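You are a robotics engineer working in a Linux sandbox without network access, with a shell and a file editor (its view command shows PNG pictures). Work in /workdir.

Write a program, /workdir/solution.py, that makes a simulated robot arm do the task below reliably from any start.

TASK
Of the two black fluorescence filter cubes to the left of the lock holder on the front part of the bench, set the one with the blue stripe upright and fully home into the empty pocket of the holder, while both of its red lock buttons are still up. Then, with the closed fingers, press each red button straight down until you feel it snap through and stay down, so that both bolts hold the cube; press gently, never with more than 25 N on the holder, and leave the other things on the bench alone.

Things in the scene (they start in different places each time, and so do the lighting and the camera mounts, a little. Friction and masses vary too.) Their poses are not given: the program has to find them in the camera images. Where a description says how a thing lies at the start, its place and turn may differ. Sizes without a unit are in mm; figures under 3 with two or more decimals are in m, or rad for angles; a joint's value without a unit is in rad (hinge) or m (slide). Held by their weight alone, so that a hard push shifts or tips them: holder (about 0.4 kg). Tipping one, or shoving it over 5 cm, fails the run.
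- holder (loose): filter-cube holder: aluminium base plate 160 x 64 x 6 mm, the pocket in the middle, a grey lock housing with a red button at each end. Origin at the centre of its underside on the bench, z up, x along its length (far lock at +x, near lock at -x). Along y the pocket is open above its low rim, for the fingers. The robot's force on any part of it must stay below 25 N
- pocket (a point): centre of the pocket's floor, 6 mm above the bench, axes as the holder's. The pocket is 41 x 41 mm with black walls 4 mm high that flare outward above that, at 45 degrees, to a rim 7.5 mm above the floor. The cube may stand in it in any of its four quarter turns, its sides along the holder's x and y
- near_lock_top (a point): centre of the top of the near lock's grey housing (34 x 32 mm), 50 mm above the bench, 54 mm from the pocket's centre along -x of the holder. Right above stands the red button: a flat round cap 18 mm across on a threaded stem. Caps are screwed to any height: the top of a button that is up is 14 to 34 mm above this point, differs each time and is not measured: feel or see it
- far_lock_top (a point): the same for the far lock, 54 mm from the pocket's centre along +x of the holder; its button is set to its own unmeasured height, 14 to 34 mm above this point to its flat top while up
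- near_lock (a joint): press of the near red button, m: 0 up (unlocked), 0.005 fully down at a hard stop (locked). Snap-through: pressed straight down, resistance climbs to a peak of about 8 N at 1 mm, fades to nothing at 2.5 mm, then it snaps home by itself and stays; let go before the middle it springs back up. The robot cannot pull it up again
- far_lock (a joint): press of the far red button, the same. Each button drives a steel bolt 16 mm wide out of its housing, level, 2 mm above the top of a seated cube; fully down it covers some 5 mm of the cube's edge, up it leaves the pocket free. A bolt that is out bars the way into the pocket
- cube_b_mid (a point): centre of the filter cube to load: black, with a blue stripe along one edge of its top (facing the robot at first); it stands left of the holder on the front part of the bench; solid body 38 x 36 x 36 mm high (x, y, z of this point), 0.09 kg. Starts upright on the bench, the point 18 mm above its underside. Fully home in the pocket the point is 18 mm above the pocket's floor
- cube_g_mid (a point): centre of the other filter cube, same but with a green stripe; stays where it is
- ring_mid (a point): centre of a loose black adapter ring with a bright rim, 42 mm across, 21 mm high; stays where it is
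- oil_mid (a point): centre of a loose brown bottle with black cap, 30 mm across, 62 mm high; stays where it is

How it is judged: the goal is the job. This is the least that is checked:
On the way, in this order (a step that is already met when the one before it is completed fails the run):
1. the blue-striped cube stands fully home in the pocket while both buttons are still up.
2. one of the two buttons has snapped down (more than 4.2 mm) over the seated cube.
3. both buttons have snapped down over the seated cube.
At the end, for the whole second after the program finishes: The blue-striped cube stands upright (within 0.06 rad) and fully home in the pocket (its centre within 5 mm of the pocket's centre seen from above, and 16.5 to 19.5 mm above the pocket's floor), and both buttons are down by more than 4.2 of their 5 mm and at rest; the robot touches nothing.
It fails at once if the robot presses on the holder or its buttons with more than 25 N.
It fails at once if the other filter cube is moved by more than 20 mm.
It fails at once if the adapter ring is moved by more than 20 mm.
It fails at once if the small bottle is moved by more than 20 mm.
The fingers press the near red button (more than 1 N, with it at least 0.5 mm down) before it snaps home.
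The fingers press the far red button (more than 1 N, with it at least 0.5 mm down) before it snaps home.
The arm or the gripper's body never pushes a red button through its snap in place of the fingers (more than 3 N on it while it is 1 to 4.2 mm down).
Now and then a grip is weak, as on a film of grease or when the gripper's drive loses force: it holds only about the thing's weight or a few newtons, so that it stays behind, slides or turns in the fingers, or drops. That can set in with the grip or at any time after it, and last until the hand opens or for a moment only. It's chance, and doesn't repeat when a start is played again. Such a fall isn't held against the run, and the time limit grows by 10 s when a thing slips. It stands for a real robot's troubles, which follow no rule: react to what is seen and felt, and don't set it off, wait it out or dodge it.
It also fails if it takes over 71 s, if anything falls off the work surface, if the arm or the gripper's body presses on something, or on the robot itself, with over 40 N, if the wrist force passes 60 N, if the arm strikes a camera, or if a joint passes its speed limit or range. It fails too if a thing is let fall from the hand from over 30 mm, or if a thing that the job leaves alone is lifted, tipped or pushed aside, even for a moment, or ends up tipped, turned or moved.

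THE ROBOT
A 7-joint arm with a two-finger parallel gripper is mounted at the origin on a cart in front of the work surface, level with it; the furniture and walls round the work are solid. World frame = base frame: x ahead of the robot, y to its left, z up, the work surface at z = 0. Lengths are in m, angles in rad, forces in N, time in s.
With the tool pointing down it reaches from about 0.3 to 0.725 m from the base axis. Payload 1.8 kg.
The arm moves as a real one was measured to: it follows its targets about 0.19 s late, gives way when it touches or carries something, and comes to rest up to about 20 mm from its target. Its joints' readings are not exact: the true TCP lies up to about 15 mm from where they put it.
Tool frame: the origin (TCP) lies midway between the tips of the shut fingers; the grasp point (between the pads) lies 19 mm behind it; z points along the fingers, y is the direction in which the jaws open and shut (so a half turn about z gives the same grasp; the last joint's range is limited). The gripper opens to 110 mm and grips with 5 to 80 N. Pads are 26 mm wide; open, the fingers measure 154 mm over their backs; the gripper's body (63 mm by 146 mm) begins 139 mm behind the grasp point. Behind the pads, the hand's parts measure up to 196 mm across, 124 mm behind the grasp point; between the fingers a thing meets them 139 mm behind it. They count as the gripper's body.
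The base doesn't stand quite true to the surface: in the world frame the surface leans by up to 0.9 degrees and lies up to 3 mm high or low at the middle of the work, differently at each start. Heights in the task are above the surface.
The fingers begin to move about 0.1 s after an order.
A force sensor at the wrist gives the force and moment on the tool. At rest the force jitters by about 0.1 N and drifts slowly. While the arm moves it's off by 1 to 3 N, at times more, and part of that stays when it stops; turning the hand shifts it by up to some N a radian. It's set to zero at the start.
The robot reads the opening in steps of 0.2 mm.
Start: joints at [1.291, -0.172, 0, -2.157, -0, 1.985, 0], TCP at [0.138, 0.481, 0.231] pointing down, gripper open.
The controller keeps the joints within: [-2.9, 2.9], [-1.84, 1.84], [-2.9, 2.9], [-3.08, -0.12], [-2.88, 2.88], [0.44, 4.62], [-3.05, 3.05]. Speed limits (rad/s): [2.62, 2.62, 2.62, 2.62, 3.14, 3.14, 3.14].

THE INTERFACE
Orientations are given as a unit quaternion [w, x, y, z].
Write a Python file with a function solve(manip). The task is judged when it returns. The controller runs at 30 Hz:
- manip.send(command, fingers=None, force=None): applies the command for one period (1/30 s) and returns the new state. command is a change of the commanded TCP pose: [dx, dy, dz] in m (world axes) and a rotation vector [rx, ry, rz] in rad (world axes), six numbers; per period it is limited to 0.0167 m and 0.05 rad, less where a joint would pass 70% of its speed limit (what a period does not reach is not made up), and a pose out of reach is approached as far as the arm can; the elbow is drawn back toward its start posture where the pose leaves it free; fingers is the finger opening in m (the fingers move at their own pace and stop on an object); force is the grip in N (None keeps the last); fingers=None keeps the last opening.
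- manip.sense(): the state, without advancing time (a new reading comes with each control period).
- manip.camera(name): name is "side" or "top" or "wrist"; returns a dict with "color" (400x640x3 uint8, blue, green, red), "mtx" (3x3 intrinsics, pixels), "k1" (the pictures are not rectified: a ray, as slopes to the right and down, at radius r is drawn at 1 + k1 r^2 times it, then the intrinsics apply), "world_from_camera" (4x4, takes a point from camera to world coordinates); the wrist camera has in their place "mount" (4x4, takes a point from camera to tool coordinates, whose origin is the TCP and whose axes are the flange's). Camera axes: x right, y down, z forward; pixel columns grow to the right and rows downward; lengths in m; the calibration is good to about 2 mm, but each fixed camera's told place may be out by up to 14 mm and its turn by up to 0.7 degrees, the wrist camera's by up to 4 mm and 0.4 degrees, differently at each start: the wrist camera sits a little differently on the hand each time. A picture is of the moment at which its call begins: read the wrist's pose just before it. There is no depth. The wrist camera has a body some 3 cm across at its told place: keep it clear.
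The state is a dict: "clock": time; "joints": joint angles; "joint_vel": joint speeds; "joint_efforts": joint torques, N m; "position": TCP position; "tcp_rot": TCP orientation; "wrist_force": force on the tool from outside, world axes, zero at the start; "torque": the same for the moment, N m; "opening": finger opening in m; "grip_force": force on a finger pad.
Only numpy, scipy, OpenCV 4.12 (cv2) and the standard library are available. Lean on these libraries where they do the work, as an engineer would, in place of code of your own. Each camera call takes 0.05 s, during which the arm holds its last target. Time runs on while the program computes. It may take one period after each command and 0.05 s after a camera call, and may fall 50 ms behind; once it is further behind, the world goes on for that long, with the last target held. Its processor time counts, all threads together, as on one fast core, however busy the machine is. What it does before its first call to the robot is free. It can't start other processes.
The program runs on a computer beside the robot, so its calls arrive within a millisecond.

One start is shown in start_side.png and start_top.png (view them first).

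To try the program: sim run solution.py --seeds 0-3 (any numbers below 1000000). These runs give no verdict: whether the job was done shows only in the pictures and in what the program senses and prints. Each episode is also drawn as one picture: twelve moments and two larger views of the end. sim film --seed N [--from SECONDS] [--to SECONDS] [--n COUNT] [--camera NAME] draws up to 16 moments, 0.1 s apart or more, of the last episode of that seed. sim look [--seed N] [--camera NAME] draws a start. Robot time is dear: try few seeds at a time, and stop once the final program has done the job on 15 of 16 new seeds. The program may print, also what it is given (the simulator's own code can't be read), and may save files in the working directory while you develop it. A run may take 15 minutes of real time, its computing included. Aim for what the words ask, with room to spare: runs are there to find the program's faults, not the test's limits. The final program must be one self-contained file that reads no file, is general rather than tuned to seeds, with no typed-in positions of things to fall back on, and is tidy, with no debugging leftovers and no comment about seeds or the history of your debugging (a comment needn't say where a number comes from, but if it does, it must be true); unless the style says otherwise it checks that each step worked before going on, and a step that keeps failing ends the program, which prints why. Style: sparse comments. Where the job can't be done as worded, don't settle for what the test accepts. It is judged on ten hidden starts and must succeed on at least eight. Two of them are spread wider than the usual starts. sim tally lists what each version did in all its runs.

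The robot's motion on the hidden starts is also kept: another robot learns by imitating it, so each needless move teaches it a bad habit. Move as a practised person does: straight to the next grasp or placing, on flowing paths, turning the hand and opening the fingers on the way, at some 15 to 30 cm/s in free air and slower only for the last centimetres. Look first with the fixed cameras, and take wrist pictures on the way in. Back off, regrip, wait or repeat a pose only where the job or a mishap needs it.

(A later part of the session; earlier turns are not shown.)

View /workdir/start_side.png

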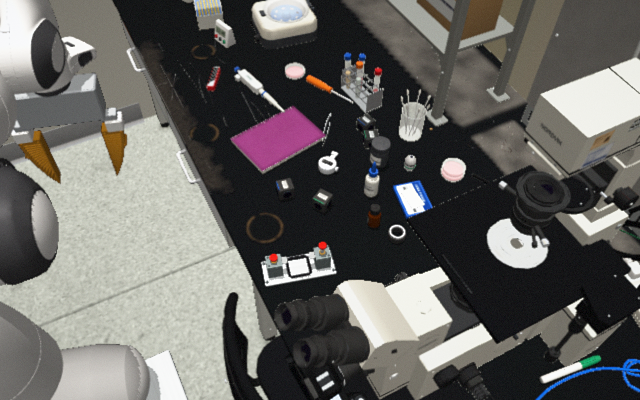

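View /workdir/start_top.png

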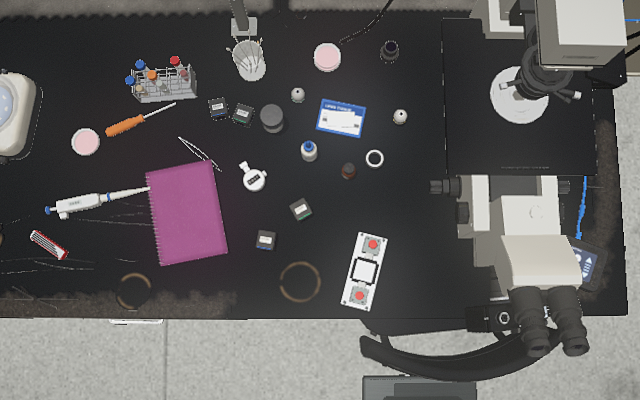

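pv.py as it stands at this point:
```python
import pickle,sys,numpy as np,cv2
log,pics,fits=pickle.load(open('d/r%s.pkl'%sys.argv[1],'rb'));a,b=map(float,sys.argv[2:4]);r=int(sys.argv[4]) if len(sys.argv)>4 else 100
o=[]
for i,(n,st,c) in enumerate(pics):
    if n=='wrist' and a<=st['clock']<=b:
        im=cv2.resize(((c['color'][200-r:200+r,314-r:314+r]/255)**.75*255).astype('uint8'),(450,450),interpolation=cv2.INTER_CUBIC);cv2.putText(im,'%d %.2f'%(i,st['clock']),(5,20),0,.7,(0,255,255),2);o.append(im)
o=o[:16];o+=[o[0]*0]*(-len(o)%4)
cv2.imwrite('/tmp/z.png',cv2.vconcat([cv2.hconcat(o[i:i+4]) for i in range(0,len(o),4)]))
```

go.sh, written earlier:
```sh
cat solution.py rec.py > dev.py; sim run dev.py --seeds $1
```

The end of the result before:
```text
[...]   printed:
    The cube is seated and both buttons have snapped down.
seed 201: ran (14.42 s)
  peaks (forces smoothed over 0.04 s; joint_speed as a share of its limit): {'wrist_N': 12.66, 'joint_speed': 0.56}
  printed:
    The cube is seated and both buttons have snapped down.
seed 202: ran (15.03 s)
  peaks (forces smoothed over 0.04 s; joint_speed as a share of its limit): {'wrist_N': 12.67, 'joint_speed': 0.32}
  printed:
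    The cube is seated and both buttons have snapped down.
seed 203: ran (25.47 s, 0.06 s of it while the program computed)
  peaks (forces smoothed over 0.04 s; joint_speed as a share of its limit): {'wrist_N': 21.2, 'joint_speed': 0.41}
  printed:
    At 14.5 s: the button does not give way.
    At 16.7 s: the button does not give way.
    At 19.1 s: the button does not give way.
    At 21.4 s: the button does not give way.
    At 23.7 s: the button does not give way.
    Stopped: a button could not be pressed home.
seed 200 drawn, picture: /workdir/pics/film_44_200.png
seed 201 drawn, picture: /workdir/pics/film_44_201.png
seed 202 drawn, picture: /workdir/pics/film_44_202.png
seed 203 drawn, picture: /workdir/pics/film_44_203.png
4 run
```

```bash
cd /workdir && sh go.sh 203; ls -t d/r*.pkl | head -1; cat show.py
```

View /workdir/pics/film_44_203.png

```text
seed 203: ran (25.62 s)
  peaks (forces smoothed over 0.04 s; joint_speed as a share of its limit): {'wrist_N': 21.09, 'joint_speed': 0.41}
  printed:
    mount [-1.2  0.5 -4.7] lean -0.36 cube [551.2 405.3  36. ] holder [614.9 149.1   6. ]
    At 3.9 s: the cube slipped out of the fingers.
    At 15.7 s: the button does not give way.
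    At 17.1 s: the hand ran into something.
    At 19.5 s: the button does not give way.
    At 21.8 s: the button does not give way.
    At 23.9 s: the button does not give way.
    Stopped: a button could not be pressed home.
    /workdir/d/r72860.pkl
seed 203 drawn, picture: /workdir/pics/film_45_203.png
1 run
d/r72860.pkl
import pickle,sys,numpy as np
import solution as S
from scipy.spatial.transform import Rotation as R
np.set_printoptions(precision=1,suppress=True,linewidth=220,formatter={'float':lambda x:'%6.1f'%x})
log,pics,fits=pickle.load(open('d/r%s.pkl'%sys.argv[1],'rb'));a,b,n=map(float,sys.argv[2:5]);out=[]
for st,ref,trim,f0,fg,*_ in log[::int(n)]:
    out.append((st['clock'],'%s e%s r%s trim%s F%s op %.1f g %.0f'%(st['position']*1e3,(st['position']-ref[:3])*1e3,np.degrees((R.from_quat(st['tcp_rot'],scalar_first=True)*S.hand_rotation(ref[3:]).inv()).as_rotvec()),trim[:3]*1e3,st['wrist_force']-f0,st['opening']*1e3,st['grip_force'])))
if len(sys.argv)<6:
  for i,k,ok,P,C in fits: out.append((pics[i][1]['clock'],'      pic %d %s %s %s %s sd%s'%(i,k,ok,P[:3,3]*1e3,R.from_matrix(P[:3,:3]).as_euler('ZYX',degrees=True),np.sqrt(np.diag(C))[:3]*1e3)))
for t,l in sorted(out,key=lambda x:x[0]):
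    if a<=t<=b:print('%5.2f'%t,l)
```

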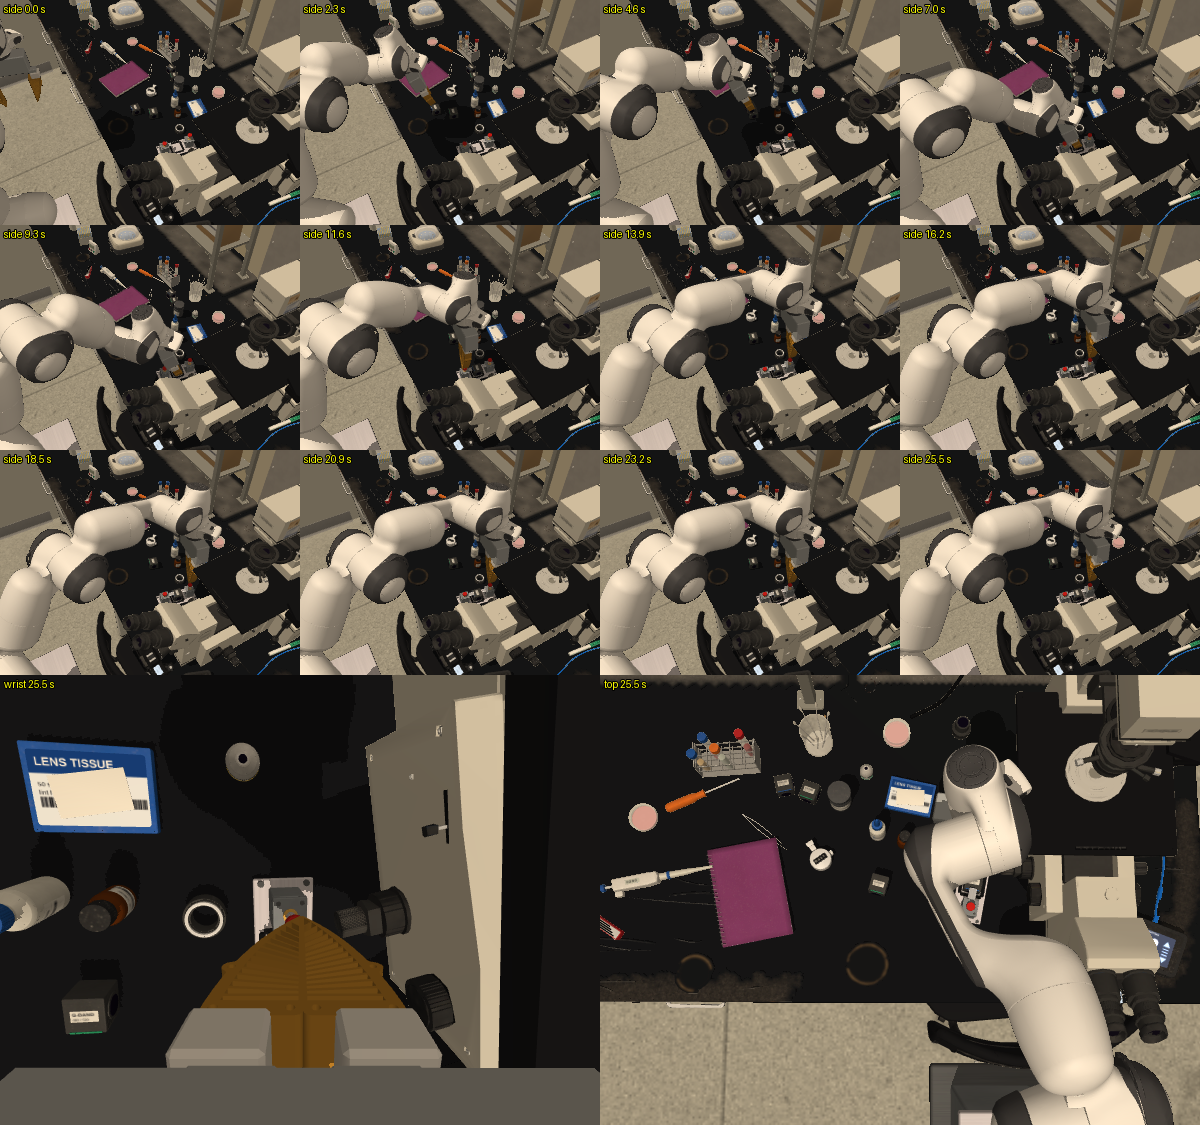

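```bash
cd /workdir && python3 show.py 72860 11 15.9 1 x; echo; python3 show.py 72860 18.3 19.8 2 x
```

```text
11.02 [ 627.3  128.8   89.5] e[  -1.0   -0.5    1.2] r[  -0.0   -0.1   -0.1] trim[   1.1   -0.3    6.3] F[   0.0   -0.4    2.7] op 47.1 g 0
11.05 [ 624.7  128.7   91.8] e[  -1.8   -0.9    1.4] r[   0.0   -0.3   -0.1] trim[   1.1   -0.3    6.3] F[  -0.3   -0.0    2.8] op 37.8 g 0
11.08 [ 621.3  128.4   93.2] e[  -2.9   -1.6    1.4] r[  -0.0   -0.2   -0.1] trim[   1.1   -0.3    6.3] F[  -0.4   -1.0    2.0] op 26.0 g 0
11.12 [ 617.2  128.0   94.1] e[  -4.1   -2.5    1.5] r[  -0.1   -0.1   -0.2] trim[   1.2   -0.2    6.3] F[  -0.3   -1.1    1.7] op 13.9 g 0
11.20 [ 608.0  128.9   96.3] e[  -4.2   -3.3    3.7] r[  -0.2   -0.2   -0.1] trim[   1.6    0.1    6.0] F[  -0.0   -1.1    1.6] op 2.4 g 0
11.23 [ 604.9  130.2   97.3] e[  -3.0   -2.7    4.7] r[  -0.1   -0.4    0.0] trim[   1.8    0.2    5.9] F[  -0.0   -0.5    1.9] op 1.2 g 0
11.27 [ 602.8  132.1   98.1] e[  -0.7   -1.6    5.5] r[   0.0   -0.8    0.1] trim[   1.9    0.3    5.8] F[   1.0    0.1    3.0] op 0.5 g 0
11.30 [ 599.8  133.8   98.3] e[   0.7   -0.6    5.7] r[   0.2   -1.1    0.1] trim[   1.9    0.3    5.8] F[   0.4    0.4    3.0] op 0.5 g 0
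11.33 [ 596.0  135.1   97.9] e[   1.3   -0.0    5.3] r[   0.3   -1.2    0.1] trim[   1.9    0.3    5.8] F[   0.4    0.5    2.5] op 0.5 g 0
11.37 [ 591.3  135.6   97.0] e[   0.9    0.1    4.4] r[   0.3   -1.2    0.1] trim[   1.9    0.3    5.8] F[   0.7    0.1    1.7] op 0.5 g 0
11.40 [ 586.4  135.7   95.9] e[  -0.0   -0.2    3.3] r[   0.2   -1.0    0.0] trim[   1.8    0.2    5.6] F[  -0.1   -0.0    1.1] op 0.5 g 0
11.43 [ 582.4  135.6   94.9] e[  -0.4   -0.6    2.3] r[   0.2   -0.9    0.0] trim[   1.8    0.3    5.5] F[  -1.0    0.0   -0.8] op 0.5 g 0
11.52 [ 577.7  136.7   93.4] e[   2.1   -0.4    0.8] r[   0.2   -1.0    0.1] trim[   1.8    0.3    5.4] F[  -0.4   -0.1   -1.0] op 0.5 g 0
11.55 [ 577.4  137.6   93.1] e[   3.7    0.1    0.5] r[   0.2   -1.2    0.1] trim[   1.7    0.3    5.4] F[  -0.2    0.1   -0.9] op 0.5 g 0
11.58 [ 577.2  138.2   93.0] e[   4.8    0.6    0.4] r[   0.3   -1.2    0.1] trim[   1.6    0.3    5.4] F[   0.8    0.5   -0.1] op 0.5 g 0
11.62 [ 576.1  138.4   92.8] e[   4.3    0.7    0.2] r[   0.2   -1.0    0.1] trim[   1.4    0.3    5.3] F[   0.2    0.1    0.6] op 0.5 g 0
11.65 [ 574.6  138.0   92.7] e[   2.6    0.6    0.1] r[   0.1   -0.5    0.1] trim[   1.3    0.3    5.3] F[  -0.4    0.2    0.5] op 0.5 g 0
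11.68 [ 573.4  137.4   92.4] e[   1.1    0.4    0.0] r[  -0.1   -0.2    0.1] trim[   1.2    0.3    5.3] F[  -0.1   -0.2    0.3] op 0.5 g 0
11.72 [ 573.1  137.0   92.0] e[   0.5    0.5   -0.1] r[  -0.2   -0.0    0.1] trim[   1.2    0.3    5.3] F[   0.1   -0.1   -0.0] op 0.5 g 0
11.75 [ 573.4  136.8   91.6] e[   0.5    0.8    0.0] r[  -0.1   -0.0    0.1] trim[   1.2    0.2    5.3] F[  -0.9   -0.2   -0.4] op 0.5 g 0
11.83 [ 575.1  136.3   90.9] e[   1.7    1.1    2.6] r[  -0.0   -0.3   -0.0] trim[   1.0    0.1    5.2] F[   0.4   -0.1   -0.1] op 0.5 g 0
11.87 [ 575.2  135.8   90.9] e[   1.7    0.7    2.9] r[  -0.0   -0.3   -0.1] trim[   1.0    0.1    5.1] F[  -0.2   -0.0    0.4] op 0.5 g 0
11.90 [ 575.2  135.4   90.8] e[   1.7    0.2    3.0] r[  -0.0   -0.3   -0.1] trim[   0.9    0.1    5.0] F[   0.1   -0.2    0.6] op 0.5 g 0
11.93 [ 575.1  135.0   90.5] e[   1.6   -0.2    2.7] r[  -0.0   -0.2   -0.1] trim[   0.9    0.1    4.9] F[   0.1   -0.1    0.3] op 0.5 g 0
11.97 [ 575.0  134.7   89.9] e[   1.4   -0.4    2.4] r[  -0.1   -0.2   -0.1] trim[   0.8    0.1    4.8] F[   0.1   -0.5    0.3] op 0.5 g 0
12.00 [ 574.9  134.6   89.0] e[   1.2   -0.4    2.1] r[  -0.1   -0.2   -0.1] trim[   0.8    0.1    4.7] F[  -0.1   -0.2    0.1] op 0.5 g 0
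12.03 [ 574.9  134.6   87.9] e[   1.0   -0.3    1.7] r[  -0.1   -0.1   -0.1] trim[   0.7    0.1    4.7] F[  -0.2    0.1   -0.1] op 0.5 g 0
12.07 [ 574.9  134.7   86.8] e[   0.9   -0.1    1.2] r[  -0.1   -0.1   -0.1] trim[   0.7    0.1    4.6] F[  -0.0    0.1   -0.3] op 0.5 g 0
12.10 [ 574.9  134.7   85.7] e[   0.8   -0.0    1.1] r[  -0.1   -0.1   -0.1] trim[   0.7    0.1    4.6] F[   0.3   -0.1   -0.3] op 0.5 g 0
12.13 [ 574.9  134.8   84.6] e[   0.8    0.1    1.3] r[  -0.1   -0.1   -0.1] trim[   0.6    0.1    4.5] F[   0.2   -0.2   -0.5] op 0.5 g 0
12.17 [ 574.9  134.8   83.7] e[   0.8    0.1    1.3] r[  -0.1   -0.1   -0.1] trim[   0.6    0.1    4.5] F[   0.0   -0.1   -0.4] op 0.5 g 0
12.20 [ 574.9  134.8   82.8] e[   0.7    0.1    1.1] r[  -0.1   -0.1   -0.1] trim[   0.6    0.1    4.5] F[   0.2   -0.1   -0.5] op 0.5 g 0
12.23 [ 574.9  134.8   82.0] e[   0.7    0.1    1.0] r[  -0.1   -0.1   -0.0] trim[   0.6    0.1    4.4] F[   0.1   -0.1   -0.3] op 0.5 g 0
12.27 [ 574.9  134.9   81.1] e[   0.8    0.2    0.8] r[  -0.1   -0.1   -0.0] trim[   0.5    0.1    4.4] F[  -0.3    0.1   -0.3] op 0.5 g 0
12.30 [ 574.9  135.0   80.4] e[   0.8    0.3    0.7] r[  -0.1   -0.1   -0.0] trim[   0.5    0.1    4.4] F[   0.0    0.0   -0.0] op 0.5 g 0
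12.33 [ 574.9  135.0   79.6] e[   0.7    0.3    0.6] r[  -0.1   -0.1    0.0] trim[   0.5    0.1    4.3] F[  -0.2   -0.0   -0.1] op 0.5 g 0
12.37 [ 574.8  134.9   79.0] e[   0.7    0.2    0.6] r[  -0.1   -0.1    0.0] trim[   0.5    0.1    4.3] F[  -0.0   -0.3   -0.1] op 0.5 g 0
12.40 [ 574.7  134.9   78.4] e[   0.6    0.2    0.7] r[  -0.1   -0.0    0.0] trim[   0.4    0.1    4.3] F[  -0.1   -0.1    0.2] op 0.5 g 0
12.43 [ 574.7  134.9   77.9] e[   0.6    0.1    0.9] r[  -0.1   -0.0    0.0] trim[   0.4    0.1    4.3] F[  -0.1   -0.0    1.2] op 0.5 g 1
12.47 [ 574.8  134.9   77.6] e[   0.7    0.2    1.2] r[  -0.1   -0.1    0.0] trim[   0.4    0.1    4.2] F[  -0.1   -0.1    2.0] op 0.5 g 1
12.50 [ 574.9  134.9   77.5] e[   0.8    0.2    1.8] r[  -0.1   -0.1    0.0] trim[   0.4    0.1    4.2] F[  -0.4   -0.0    2.3] op 0.5 g 1
12.53 [ 574.9  134.9   77.4] e[   0.8    0.2    2.4] r[  -0.1   -0.1    0.0] trim[   0.4    0.0    4.1] F[  -0.6   -0.1    2.6] op 0.5 g 1
12.57 [ 574.9  134.9   77.4] e[   0.8    0.2    3.1] r[  -0.1   -0.1    0.0] trim[   0.4    0.0    4.1] F[  -0.5   -0.2    2.6] op 0.5 g 1
12.60 [ 574.9  134.9   77.3] e[   0.8    0.2    3.6] r[  -0.1   -0.1    0.0] trim[   0.4    0.0    4.1] F[  -0.5   -0.1    3.1] op 0.5 g 2
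12.63 [ 574.9  135.0   77.0] e[   0.8    0.3    4.0] r[  -0.0   -0.1    0.0] trim[   0.4    0.0    4.1] F[  -0.5   -0.2    3.9] op 0.5 g 2
12.67 [ 574.9  135.0   76.8] e[   0.8    0.3    4.4] r[  -0.0   -0.1    0.1] trim[   0.4    0.0    4.1] F[  -0.5   -0.2    4.8] op 0.5 g 2
12.70 [ 574.9  135.0   76.5] e[   0.8    0.3    4.8] r[  -0.0   -0.1    0.1] trim[   0.4    0.0    4.1] F[  -0.8   -0.3    5.2] op 0.5 g 3
12.73 [ 574.9  135.0   76.3] e[   0.8    0.3    5.3] r[  -0.0   -0.1    0.1] trim[   0.4    0.0    4.1] F[  -0.8   -0.2    5.8] op 0.5 g 3
12.77 [ 574.9  134.9   76.3] e[   0.8    0.2    6.0] r[  -0.0   -0.1    0.1] trim[   0.4    0.0    4.1] F[  -1.1   -0.1    5.9] op 0.5 g 3
12.80 [ 574.9  134.9   76.3] e[   0.8    0.2    6.7] r[  -0.0   -0.2    0.1] trim[   0.4    0.0    4.1] F[  -1.0   -0.1    6.0] op 0.5 g 3
12.83 [ 575.0  135.0   76.3] e[   0.8    0.2    7.2] r[  -0.0   -0.2    0.1] trim[   0.4    0.0    4.1] F[  -1.2   -0.2    6.3] op 0.5 g 3
12.87 [ 575.0  135.0   76.2] e[   0.8    0.3    7.4] r[  -0.0   -0.2    0.1] trim[   0.4    0.0    4.1] F[  -1.3   -0.3    6.5] op 0.5 g 3
12.90 [ 575.0  135.0   76.0] e[   0.8    0.3    7.5] r[  -0.0   -0.2    0.1] trim[   0.4    0.0    4.1] F[  -1.3   -0.2    7.2] op 0.5 g 4
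12.93 [ 575.0  135.0   75.7] e[   0.8    0.3    7.5] r[   0.0   -0.2    0.1] trim[   0.4    0.0    4.1] F[  -1.3   -0.2    7.6] op 0.5 g 4
12.97 [ 575.0  135.0   75.5] e[   0.9    0.3    7.5] r[   0.0   -0.2    0.1] trim[   0.4    0.0    4.1] F[  -1.4   -0.2    7.8] op 0.5 g 4
13.00 [ 575.0  135.0   75.4] e[   0.8    0.3    7.6] r[   0.0   -0.2    0.1] trim[   0.4    0.0    4.1] F[  -1.4   -0.2    7.6] op 0.5 g 4
13.03 [ 575.0  135.0   75.3] e[   0.8    0.3    7.8] r[   0.0   -0.2    0.1] trim[   0.4    0.0    4.1] F[  -1.3   -0.3    7.4] op 0.5 g 4
13.07 [ 575.0  135.0   75.2] e[   0.8    0.3    7.9] r[   0.0   -0.2    0.1] trim[   0.4    0.0    4.1] F[  -1.3   -0.3    7.2] op 0.5 g 4
13.10 [ 575.0  135.0   75.1] e[   0.9    0.3    8.0] r[   0.0   -0.2    0.1] trim[   0.4    0.0    4.1] F[  -1.3   -0.4    6.9] op 0.5 g 3
13.13 [ 575.0  135.0   74.8] e[   0.8    0.3    7.9] r[   0.0   -0.2    0.1] trim[   0.4    0.0    4.1] F[  -1.0   -0.2    5.5] op 0.5 g 2
13.17 [ 574.9  135.0   74.1] e[   0.8    0.3    7.5] r[   0.0   -0.2    0.1] trim[   0.4    0.0    4.1] F[  -0.2   -0.2    1.5] op 0.5 g 0
13.20 [ 574.9  135.0   72.7] e[   0.8    0.3    6.3] r[   0.0   -0.2    0.1] trim[   0.3    0.0    3.9] F[  -0.0   -0.2    2.5] op 0.5 g 1
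13.23 [ 575.0  135.0   71.2] e[   0.1    0.0   -1.5] r[   0.0   -0.0    0.0] trim[   0.3    0.0    3.9] F[  -0.6   -0.2    8.8] op 0.5 g 5
13.32 [ 575.5  135.2   71.4] e[   0.6    0.2   -1.3] r[   0.0   -0.1    0.0] trim[   0.3    0.0    3.9] F[  -2.0   -0.6    6.7] op 0.5 g 4
13.35 [ 575.8  135.4   72.3] e[   0.9    0.3   -0.5] r[   0.1   -0.1    0.0] trim[   0.3    0.0    3.9] F[  -2.1   -0.6    3.5] op 0.5 g 2
13.38 [ 575.9  135.5   73.2] e[   1.0    0.5   -0.2] r[   0.1   -0.2    0.0] trim[   0.3    0.0    3.9] F[  -0.3   -0.2    0.2] op 0.5 g 0
13.42 [ 575.5  135.5   74.2] e[   0.6    0.5   -0.4] r[   0.1   -0.1    0.0] trim[   0.3    0.0    3.9] F[   0.2   -0.1   -0.6] op 0.5 g 0
13.45 [ 575.0  135.5   75.6] e[   0.2    0.4   -0.9] r[   0.0   -0.0   -0.0] trim[   0.3    0.0    3.9] F[   0.2   -0.4   -0.9] op 0.5 g 0
13.48 [ 574.7  135.6   77.3] e[  -0.1    0.5   -1.5] r[  -0.0    0.1   -0.0] trim[   0.3   -0.0    3.9] F[  -0.3    0.0   -1.1] op 0.5 g 0
13.52 [ 574.9  135.7   79.4] e[   0.1    0.5   -2.2] r[  -0.0    0.1   -0.0] trim[   0.3   -0.0    4.0] F[  -0.9   -0.2   -1.3] op 0.5 g 0
13.55 [ 575.7  135.9   82.0] e[   1.0    0.6   -2.7] r[  -0.0    0.1    0.0] trim[   0.3   -0.0    4.1] F[  -0.0   -0.3   -1.1] op 0.5 g 0
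13.63 [ 579.7  135.3   90.0] e[   2.8    0.5   -2.8] r[  -0.0   -0.1    0.1] trim[   0.1   -0.1    4.3] F[  -0.9   -0.1    0.1] op 0.5 g 0
13.67 [ 581.9  134.7   93.6] e[   2.9    0.3   -2.3] r[  -0.0   -0.1    0.1] trim[  -0.0   -0.1    4.4] F[   0.9    0.1    0.7] op 0.5 g 0
13.70 [ 584.2  133.8   97.1] e[   2.3   -0.0   -1.7] r[  -0.0   -0.2    0.1] trim[  -0.1   -0.1    4.5] F[   0.8    0.3    0.4] op 0.5 g 0
13.73 [ 586.4  132.8  100.4] e[   1.0   -0.4   -0.8] r[  -0.0   -0.2    0.1] trim[  -0.2   -0.1    4.5] F[   0.0    0.2    0.6] op 0.5 g 0
13.77 [ 588.9  131.7  103.4] e[  -0.6   -0.6    0.4] r[  -0.0   -0.2    0.1] trim[  -0.2   -0.1    4.6] F[  -0.6    0.2    0.6] op 0.5 g 0
13.80 [ 591.9  130.6  106.1] e[  -2.3   -0.7    1.7] r[   0.0   -0.2    0.1] trim[  -0.2   -0.1    4.6] F[  -1.4    0.4    0.2] op 0.5 g 0
13.83 [ 595.5  129.5  108.5] e[  -3.7   -0.8    3.4] r[   0.0   -0.2    0.1] trim[  -0.1   -0.1    4.5] F[  -1.8    0.2    0.4] op 0.5 g 0
13.87 [ 600.1  128.3  110.4] e[  -4.6   -0.8    5.2] r[   0.1   -0.2    0.1] trim[  -0.0   -0.0    4.4] F[  -1.3    0.0    0.6] op 0.5 g 0
13.95 [ 614.9  125.3  112.7] e[  -4.8   -0.8    7.5] r[   0.1   -0.3    0.1] trim[   0.4    0.0    3.8] F[  -0.6   -0.2    0.5] op 0.5 g 0
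13.98 [ 621.5  124.0  112.5] e[  -4.4   -0.7    7.3] r[   0.1   -0.4    0.1] trim[   0.6    0.1    3.5] F[   0.7   -0.6    0.8] op 0.5 g 0
14.02 [ 628.0  122.7  111.6] e[  -4.2   -0.7    6.4] r[   0.1   -0.4    0.1] trim[   0.7    0.1    3.3] F[   0.1   -0.5    0.7] op 0.5 g 0
14.05 [ 633.9  121.3  110.2] e[  -4.5   -0.8    5.0] r[   0.1   -0.3    0.0] trim[   0.9    0.1    3.1] F[   0.1   -1.0   -0.2] op 0.5 g 0
14.08 [ 639.6  119.8  108.6] e[  -5.0   -0.9    3.4] r[   0.0   -0.2    0.0] trim[   1.0    0.1    2.9] F[  -0.1   -0.7    0.0] op 0.5 g 0
14.12 [ 645.1  118.4  107.0] e[  -5.6   -0.9    1.8] r[   0.0   -0.1    0.0] trim[   1.2    0.2    2.8] F[   0.3   -1.3   -0.6] op 0.5 g 0
14.15 [ 650.5  117.0  105.6] e[  -5.9   -1.0    0.4] r[  -0.0   -0.0    0.0] trim[   1.4    0.2    2.7] F[   0.1   -1.0   -1.2] op 0.5 g 0
14.18 [ 655.9  115.9  104.6] e[  -5.8   -0.9   -0.6] r[  -0.0    0.0    0.0] trim[   1.6    0.2    2.7] F[  -2.4    3.0    4.8] op 0.5 g 0
14.27 [ 668.8  114.5  105.3] e[  -3.6    0.1    0.1] r[  -0.1   -0.1    0.0] trim[   1.9    0.2    2.8] F[   0.2    0.8   -0.6] op 0.5 g 0
14.30 [ 673.1  114.0  105.7] e[  -2.5    0.3    0.5] r[  -0.0   -0.2    0.0] trim[   2.1    0.2    2.8] F[   0.4    1.1   -0.2] op 0.5 g 0
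14.33 [ 676.6  113.5  105.9] e[  -1.4    0.3    0.7] r[  -0.0   -0.2    0.0] trim[   2.2    0.2    2.7] F[   0.5    0.7    0.9] op 0.5 g 0
14.37 [ 679.2  112.8  105.8] e[  -0.6   -0.0    0.6] r[  -0.0   -0.2    0.0] trim[   2.2    0.2    2.7] F[  -0.5    1.7    3.6] op 0.5 g 0
14.40 [ 681.0  112.1  105.9] e[   0.2   -0.5    0.7] r[  -0.1   -0.2   -0.0] trim[   2.2    0.2    2.7] F[  -0.9    0.0    2.6] op 0.5 g 0
14.43 [ 682.4  111.7  106.0] e[   1.2   -0.7    0.8] r[  -0.1   -0.2   -0.1] trim[   2.2    0.2    2.7] F[  -0.3   -0.5    1.7] op 0.5 g 0
14.47 [ 683.4  111.6  106.0] e[   2.1   -0.8    0.8] r[  -0.1   -0.2   -0.1] trim[   2.2    0.3    2.7] F[  -0.0   -0.6    0.9] op 0.5 g 0
14.50 [ 684.1  111.8  105.9] e[   2.9   -0.6    0.7] r[  -0.1   -0.2   -0.1] trim[   2.1    0.3    2.6] F[   0.9   -0.3    1.4] op 0.5 g 0
14.58 [ 684.4  112.0  105.7] e[   3.1   -0.4    1.3] r[  -0.1   -0.3   -0.1] trim[   1.8    0.3    2.6] F[  -0.7    0.4    2.7] op 0.5 g 0
14.62 [ 684.4  112.0  105.7] e[   3.1   -0.4    2.4] r[  -0.1   -0.3   -0.1] trim[   1.8    0.3    2.6] F[  -0.7    0.4    2.3] op 0.5 g 0
14.65 [ 684.4  112.0  105.7] e[   3.1   -0.4    3.9] r[  -0.1   -0.3   -0.1] trim[   1.7    0.3    2.5] F[  -0.5    0.4    1.8] op 0.5 g 0
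14.68 [ 684.4  112.0  105.7] e[   3.1   -0.4    5.5] r[  -0.1   -0.3   -0.1] trim[   1.6    0.3    2.4] F[  -0.2    0.3    1.7] op 0.5 g 0
14.72 [ 684.4  112.0  105.6] e[   3.1   -0.4    6.9] r[  -0.1   -0.3   -0.1] trim[   1.5    0.4    2.2] F[  -1.0    0.3    3.1] op 0.5 g 0
14.75 [ 684.4  112.0  105.5] e[   3.2   -0.3    7.9] r[  -0.1   -0.3   -0.1] trim[   1.5    0.4    2.2] F[  -2.0    0.3    5.3] op 0.5 g 0
14.78 [ 684.5  112.0  105.4] e[   3.3   -0.3    8.5] r[  -0.1   -0.3   -0.1] trim[   1.5    0.4    2.2] F[  -2.7    0.4    6.9] op 0.5 g 0
14.82 [ 684.5  112.0  105.3] e[   3.3   -0.3    8.9] r[  -0.1   -0.3   -0.1] trim[   1.5    0.4    2.2] F[  -2.8    0.4    7.0] op 0.5 g 0
14.85 [ 684.6  112.0  105.3] e[   3.4   -0.3    9.6] r[  -0.1   -0.3   -0.1] trim[   1.5    0.4    2.2] F[  -2.6    0.3    7.1] op 0.5 g 0
14.88 [ 684.6  112.0  105.3] e[   3.4   -0.3   10.5] r[  -0.1   -0.3   -0.1] trim[   1.5    0.4    2.2] F[  -2.8    0.3    7.4] op 0.5 g 0
14.92 [ 684.6  112.0  105.3] e[   3.4   -0.2   11.3] r[  -0.1   -0.3   -0.1] trim[   1.5    0.4    2.2] F[  -2.9    0.4    8.0] op 0.5 g 0
14.95 [ 684.7  112.1  105.3] e[   3.5   -0.2   11.9] r[  -0.1   -0.3   -0.1] trim[   1.5    0.4    2.2] F[  -3.3    0.3    8.9] op 0.5 g 0
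14.98 [ 684.8  112.1  105.2] e[   3.6   -0.2   12.5] r[  -0.1   -0.3   -0.1] trim[   1.5    0.4    2.2] F[  -3.4    0.5    9.6] op 0.5 g 0
15.02 [ 685.0  112.2  105.2] e[   3.8   -0.1   13.2] r[  -0.1   -0.4   -0.1] trim[   1.5    0.4    2.2] F[  -3.5    0.4   10.1] op 0.5 g 0
15.05 [ 685.2  112.3  105.2] e[   4.0   -0.0   13.9] r[  -0.1   -0.4   -0.0] trim[   1.5    0.4    2.2] F[  -3.5    0.4   10.3] op 0.5 g 0
15.08 [ 685.2  112.3  105.1] e[   4.0   -0.0   14.4] r[  -0.1   -0.4   -0.0] trim[   1.5    0.4    2.2] F[  -3.6    0.6   10.9] op 0.5 g 0
15.12 [ 685.3  112.3  105.1] e[   4.1   -0.0   14.7] r[  -0.1   -0.4   -0.0] trim[   1.5    0.4    2.2] F[  -3.6    0.7   11.3] op 0.5 g 0
15.15 [ 685.3  112.3  105.1] e[   4.1    0.0   15.0] r[  -0.1   -0.4   -0.0] trim[   1.5    0.4    2.2] F[  -3.7    0.6   11.9] op 0.5 g 0
15.18 [ 685.3  112.3  105.1] e[   4.1    0.0   15.2] r[  -0.1   -0.4   -0.0] trim[   1.5    0.4    2.2] F[  -3.8    0.4   12.2] op 0.5 g 0
15.22 [ 685.3  112.3  105.1] e[   4.1    0.0   15.4] r[  -0.1   -0.4   -0.0] trim[   1.5    0.4    2.2] F[  -4.1    0.4   12.1] op 0.5 g 0
15.25 [ 685.4  112.3  105.1] e[   4.2    0.0   15.6] r[  -0.1   -0.4   -0.0] trim[   1.5    0.4    2.2] F[  -4.0    0.4   12.3] op 0.5 g 0
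15.28 [ 685.4  112.3  105.1] e[   4.2    0.0   15.9] r[  -0.1   -0.4   -0.0] trim[   1.5    0.4    2.2] F[  -4.0    0.5   12.4] op 0.5 g 0
15.32 [ 685.4  112.4  105.1] e[   4.2    0.1   16.1] r[  -0.1   -0.4   -0.0] trim[   1.5    0.4    2.2] F[  -4.1    0.5   12.6] op 0.5 g 0
15.35 [ 685.5  112.4  105.0] e[   4.3    0.1   16.3] r[  -0.1   -0.5   -0.1] trim[   1.5    0.4    2.2] F[  -4.0    0.6   12.9] op 0.5 g 0
15.38 [ 685.5  112.4  105.0] e[   4.3    0.1   16.5] r[  -0.1   -0.5   -0.1] trim[   1.5    0.4    2.2] F[  -4.0    0.5   13.1] op 0.5 g 0
15.42 [ 685.6  112.4  105.0] e[   4.4    0.1   16.7] r[  -0.1   -0.5   -0.1] trim[   1.5    0.4    2.2] F[  -4.0    0.6   13.4] op 0.5 g 0
15.45 [ 685.6  112.4  105.0] e[   4.4    0.1   17.0] r[  -0.1   -0.5   -0.1] trim[   1.5    0.4    2.2] F[  -4.1    0.4   13.6] op 0.5 g 0
15.48 [ 685.6  112.4  105.0] e[   4.4    0.1   17.2] r[  -0.1   -0.5   -0.1] trim[   1.5    0.4    2.2] F[  -4.2    0.5   13.9] op 0.5 g 0
15.52 [ 685.6  112.4  105.0] e[   4.4    0.2   17.4] r[  -0.1   -0.5   -0.1] trim[   1.5    0.4    2.2] F[  -4.3    0.4   14.1] op 0.5 g 0
15.55 [ 685.7  112.5  105.0] e[   4.5    0.2   17.6] r[  -0.1   -0.5   -0.1] trim[   1.5    0.4    2.2] F[  -4.4    0.6   14.2] op 0.5 g 0
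15.58 [ 685.7  112.5  105.0] e[   4.5    0.2   17.9] r[  -0.1   -0.5   -0.1] trim[   1.5    0.4    2.2] F[  -4.5    0.5   14.6] op 0.5 g 0
15.62 [ 685.7  112.5  105.0] e[   4.5    0.2   18.1] r[  -0.1   -0.5   -0.1] trim[   1.5    0.4    2.2] F[  -4.4    0.5   14.7] op 0.5 g 0
15.65 [ 685.7  112.5  105.0] e[   4.5    0.2   18.3] r[  -0.1   -0.5   -0.1] trim[   1.5    0.4    2.2] F[  -4.3    0.6   15.0] op 0.5 g 0
15.68 [ 685.8  112.5  104.9] e[   0.1    0.0   -0.0] r[   0.0   -0.0   -0.0] trim[   1.5    0.4    2.2] F[  -4.5    0.4   15.1] op 0.5 g 0
15.72 [ 685.8  112.5  104.9] e[   0.1    0.1   -0.0] r[   0.0   -0.0   -0.0] trim[   1.5    0.4    2.2] F[  -4.4    0.5   15.4] op 0.5 g 0
15.75 [ 685.9  112.5  105.1] e[   0.2    0.1    0.1] r[   0.0   -0.0   -0.0] trim[   1.5    0.4    2.2] F[  -2.1    0.1   10.9] op 0.5 g 0
15.78 [ 686.0  112.6  105.4] e[   0.3    0.1    0.5] r[   0.0   -0.1   -0.0] trim[   1.5    0.4    2.2] F[  -0.7   -0.7    3.1] op 0.5 g 0
15.82 [ 686.3  112.7  105.8] e[   0.6    0.2    0.7] r[   0.0   -0.1   -0.0] trim[   1.5    0.4    2.2] F[   0.4   -0.8   -3.7] op 0.5 g 0
15.85 [ 686.3  112.6  106.1] e[   0.6    0.2    0.5] r[   0.0   -0.1   -0.0] trim[   1.5    0.4    2.2] F[   0.5   -0.8   -5.2] op 0.5 g 0
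15.88 [ 686.1  112.6  106.6] e[   0.4    0.1    0.2] r[   0.0   -0.0   -0.0] trim[   1.5    0.4    2.2] F[   0.5   -1.0   -5.3] op 0.5 g 0

18.37 [ 681.3  111.5  122.8] e[   0.5   -0.5   -0.7] r[  -0.2   -0.0   -0.0] trim[  -0.8    0.8    3.7] F[  -0.4   -0.4   -0.2] op 0.5 g 0
18.43 [ 680.9  111.4  119.9] e[   0.1   -0.6    0.9] r[  -0.2    0.0   -0.0] trim[  -0.8    0.9    3.7] F[   0.0   -0.2   -0.4] op 0.5 g 0
18.50 [ 681.2  111.5  116.4] e[   0.3   -0.4    3.5] r[  -0.2    0.0    0.1] trim[  -0.9    0.9    3.6] F[   0.3   -0.4    0.9] op 0.5 g 0
18.57 [ 681.9  111.9  111.0] e[   1.0   -0.0    2.2] r[  -0.1   -0.1    0.2] trim[  -0.9    0.9    3.4] F[  -0.0   -0.0   -0.1] op 0.5 g 0
18.68 [ 682.4  111.9  105.5] e[   1.6    0.0    6.5] r[  -0.2   -0.1    0.2] trim[  -1.0    0.9    3.2] F[  -0.1    1.9    5.4] op 0.5 g 0
18.75 [ 682.8  112.2  105.3] e[   2.0    0.3    8.5] r[  -0.2   -0.2    0.2] trim[  -1.0    0.9    3.2] F[  -2.2    1.7    9.5] op 0.5 g 0
18.82 [ 683.1  112.3  105.2] e[   2.3    0.3    9.7] r[  -0.2   -0.3    0.2] trim[  -1.0    0.9    3.2] F[  -2.5    1.3    8.8] op 0.5 g 0
18.88 [ 683.2  112.3  105.2] e[   2.4    0.3   10.6] r[  -0.2   -0.3    0.1] trim[  -1.0    0.9    3.2] F[  -2.8    1.0    9.3] op 0.5 g 0
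18.95 [ 683.3  112.3  105.2] e[   2.4    0.3   12.2] r[  -0.2   -0.3    0.1] trim[  -1.0    0.9    3.2] F[  -3.1    1.2    9.8] op 0.5 g 0
19.02 [ 683.3  112.3  105.1] e[   2.5    0.3   13.7] r[  -0.1   -0.3    0.1] trim[  -1.0    0.9    3.2] F[  -3.8    1.2   11.1] op 0.5 g 0
19.08 [ 683.4  112.4  105.0] e[   2.6    0.3   14.5] r[  -0.1   -0.3    0.1] trim[  -1.0    0.9    3.2] F[  -4.2    1.2   12.8] op 0.5 g 0
19.15 [ 683.6  112.4  105.0] e[   2.7    0.4   15.0] r[  -0.1   -0.4    0.1] trim[  -1.0    0.9    3.2] F[  -4.0    1.1   12.8] op 0.5 g 0
19.22 [ 683.6  112.5  105.0] e[   2.8    0.4   15.4] r[  -0.1   -0.4    0.1] trim[  -1.0    0.9    3.2] F[  -4.0    1.0   13.2] op 0.5 g 0
19.28 [ 683.6  112.4  105.0] e[   2.8    0.4   15.9] r[  -0.1   -0.4    0.1] trim[  -1.0    0.9    3.2] F[  -4.4    1.0   13.7] op 0.5 g 0
19.35 [ 683.7  112.5  105.0] e[   2.8    0.4   16.3] r[  -0.1   -0.4    0.1] trim[  -1.0    0.9    3.2] F[  -4.4    0.9   14.1] op 0.5 g 0
19.42 [ 683.7  112.5  104.9] e[   2.9    0.4   16.8] r[  -0.1   -0.4    0.1] trim[  -1.0    0.9    3.2] F[  -4.5    1.0   14.5] op 0.5 g 0
19.48 [ 683.8  112.5  104.9] e[   3.0    0.5   17.2] r[  -0.1   -0.4    0.1] trim[  -1.0    0.9    3.2] F[  -4.6    1.0   15.0] op 0.5 g 0
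19.55 [ 683.9  112.5  104.9] e[   0.0    0.0   -0.0] r[   0.0   -0.0   -0.0] trim[  -1.0    0.9    3.2] F[  -4.5    1.0   15.4] op 0.5 g 0
19.62 [ 684.0  112.6  105.0] e[   0.1    0.0    0.2] r[   0.0   -0.0   -0.0] trim[  -1.0    0.9    3.2] F[  -2.2    0.5   11.1] op 0.5 g 0
19.68 [ 684.3  112.7  105.7] e[   0.4    0.1    0.6] r[   0.0   -0.1   -0.0] trim[  -1.0    0.9    3.2] F[  -0.2   -0.4   -2.4] op 0.5 g 0
19.75 [ 683.9  112.5  106.4] e[   0.1    0.0    0.1] r[  -0.0   -0.0   -0.1] trim[  -1.0    0.9    3.2] F[   0.1   -0.6   -3.5] op 0.5 g 0
```

```bash
cd /workdir && cat > con.py <<'E'
import pickle,numpy as np,solution as S
from scipy.spatial.transform import Rotation as R
np.set_printoptions(precision=3,suppress=True,linewidth=200)
log,pics,fits=pickle.load(open('d/r72860.pkl','rb'))
def at(t): return min((l[0] for l in log),key=lambda s:abs(s['clock']-t))
for t0,t1 in((16.2,15.6),(20.2,19.5),(12.3,12.97)):
    a,b=at(t0),at(t1)
    F=b['wrist_force']-a['wrist_force'];T=b['torque']-a['torque']
    r=R.from_quat(b['tcp_rot'],scalar_first=True)
    p=np.cross(F,T)/(F@F)
    print('tcp',b['position'],'ang',(r*S.FLIP.inv()).as_euler('ZYX'),'F',F,'T',T,'line',p,'tool',r.inv().apply(p),r.inv().apply(F/np.linalg.norm(F)))
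print([c for n,s,c in pics if n=='wrist'][0]['mount'])
for n,s,c in pics:
    if n!='wrist':print(n,c['world_from_camera'])
E
python3 con.py; ls; ls d | grep -v pkl | head -5; ls d/*.pkl | wc -l
```

```bash
cd /workdir && python3 pv.py 72860 13 17 199; sim film --seed 203 --from 14 --to 15.5 --n 2 --camera side; cat go.sh rec.py
```

```text
tcp [0.686 0.112 0.105] ang [-0.201 -0.009 -0.199] F [-5.23   1.377 19.97 ] T [-1.786  0.965 -0.525] line [-0.047 -0.09  -0.006] tool [-0.028  0.094  0.025] [-0.253  0.177 -0.951]
tcp [0.684 0.113 0.105] ang [-0.197 -0.008 -0.201] F [-4.62   1.631 18.093] T [-1.645  0.878 -0.49 ] line [-0.047 -0.091 -0.004] tool [-0.029  0.096  0.023] [-0.251  0.156 -0.955]
tcp [0.575 0.135 0.076] ang [-0.201 -0.003 -0.199] F [-1.415 -0.29   7.764] T [-0.51   0.586 -0.073] line [-0.073 -0.065 -0.016] tool [-0.058  0.074  0.031] [-0.166  0.265 -0.95 ]
[[ 0.001 -0.969 -0.245  0.082]
 [ 1.     0.001  0.001 -0.002]
 [-0.001 -0.245  0.969 -0.221]
 [ 0.     0.     0.     1.   ]]
top [[ 0.01  -0.991  0.134  0.397]
 [-1.    -0.011 -0.01   0.316]
 [ 0.011 -0.133 -0.991  1.377]
 [ 0.     0.     0.     1.   ]]
an1.py
an2.py
an3.py
an4.py
an5.py
an6.py
cal.py
cap.py
con.py
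d
dev.py
devi.py
ed.py
ex1.py
geo.py
go.sh
goi.sh
ident.py
ident2.py
inj.py
kin.py
pics
pv.py
pv2.py
rec.py
replay.py
show.py
solution.py
start_side.png
start_top.png
t1.py
t2.py
tune.py
model.npy
top_0.png
top_1.png
top_10.png
top_11.png
31
```

```text
picture: /workdir/pics/part_0_203.png
cat solution.py rec.py > dev.py; sim run dev.py --seeds $1

import pickle as _pk, time as _t, traceback as _tb
_solve = solve
class _Rec:
    def __init__(s,m): s.m=m;s.log=[];s.pics=[];s.job=None
    def sense(s): return s.m.sense()
    def send(s,c,fingers=None,force=None):
        st=s.m.send(c,fingers=fingers,force=force);a=s.job.arm
        s.log.append((st,a.reference(st['clock']-LAG),a.trim.copy(),a.force_zero.copy(),fingers,a.sent_position.copy(),a.sent_rotation.as_quat()));return st
    def camera(s,n):
        st=s.m.sense();c=s.m.camera(n);s.pics.append((n,st,c));return c
def solve(m):
    np.set_printoptions(precision=1,suppress=True,linewidth=200)
    r=_Rec(m);i0=Job.__init__
    def init(self,mm): r.job=self;i0(self,mm);print('mount',self.arm.mount_shift*1e3,'lean %.2f'%self.lean,'cube',self.cube.position*1e3,'holder',self.holder.position*1e3)
    Job.__init__=init
    f0=Track.fit;fits=[]
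    def fit(self,v,*a):
        ok=f0(self,v,*a);fits.append((len(r.pics)-1,type(self).__name__,ok,self.pose.copy(),self.cov.copy()));return ok
    Track.fit=fit
    try:_solve(r)
    except Exception: print(_tb.format_exc())
    finally:
        name='/workdir/d/r%d.pkl'%(r.pics[0][2]['world_from_camera'][0,3]*1e7%1e5);print(name)
        import gzip;_pk.dump((r.log,r.pics,fits),gzip.open(name+'.gz','wb',1)) if len(r.pics)>70 else _pk.dump((r.log,r.pics,fits),open(name,'wb'))
```

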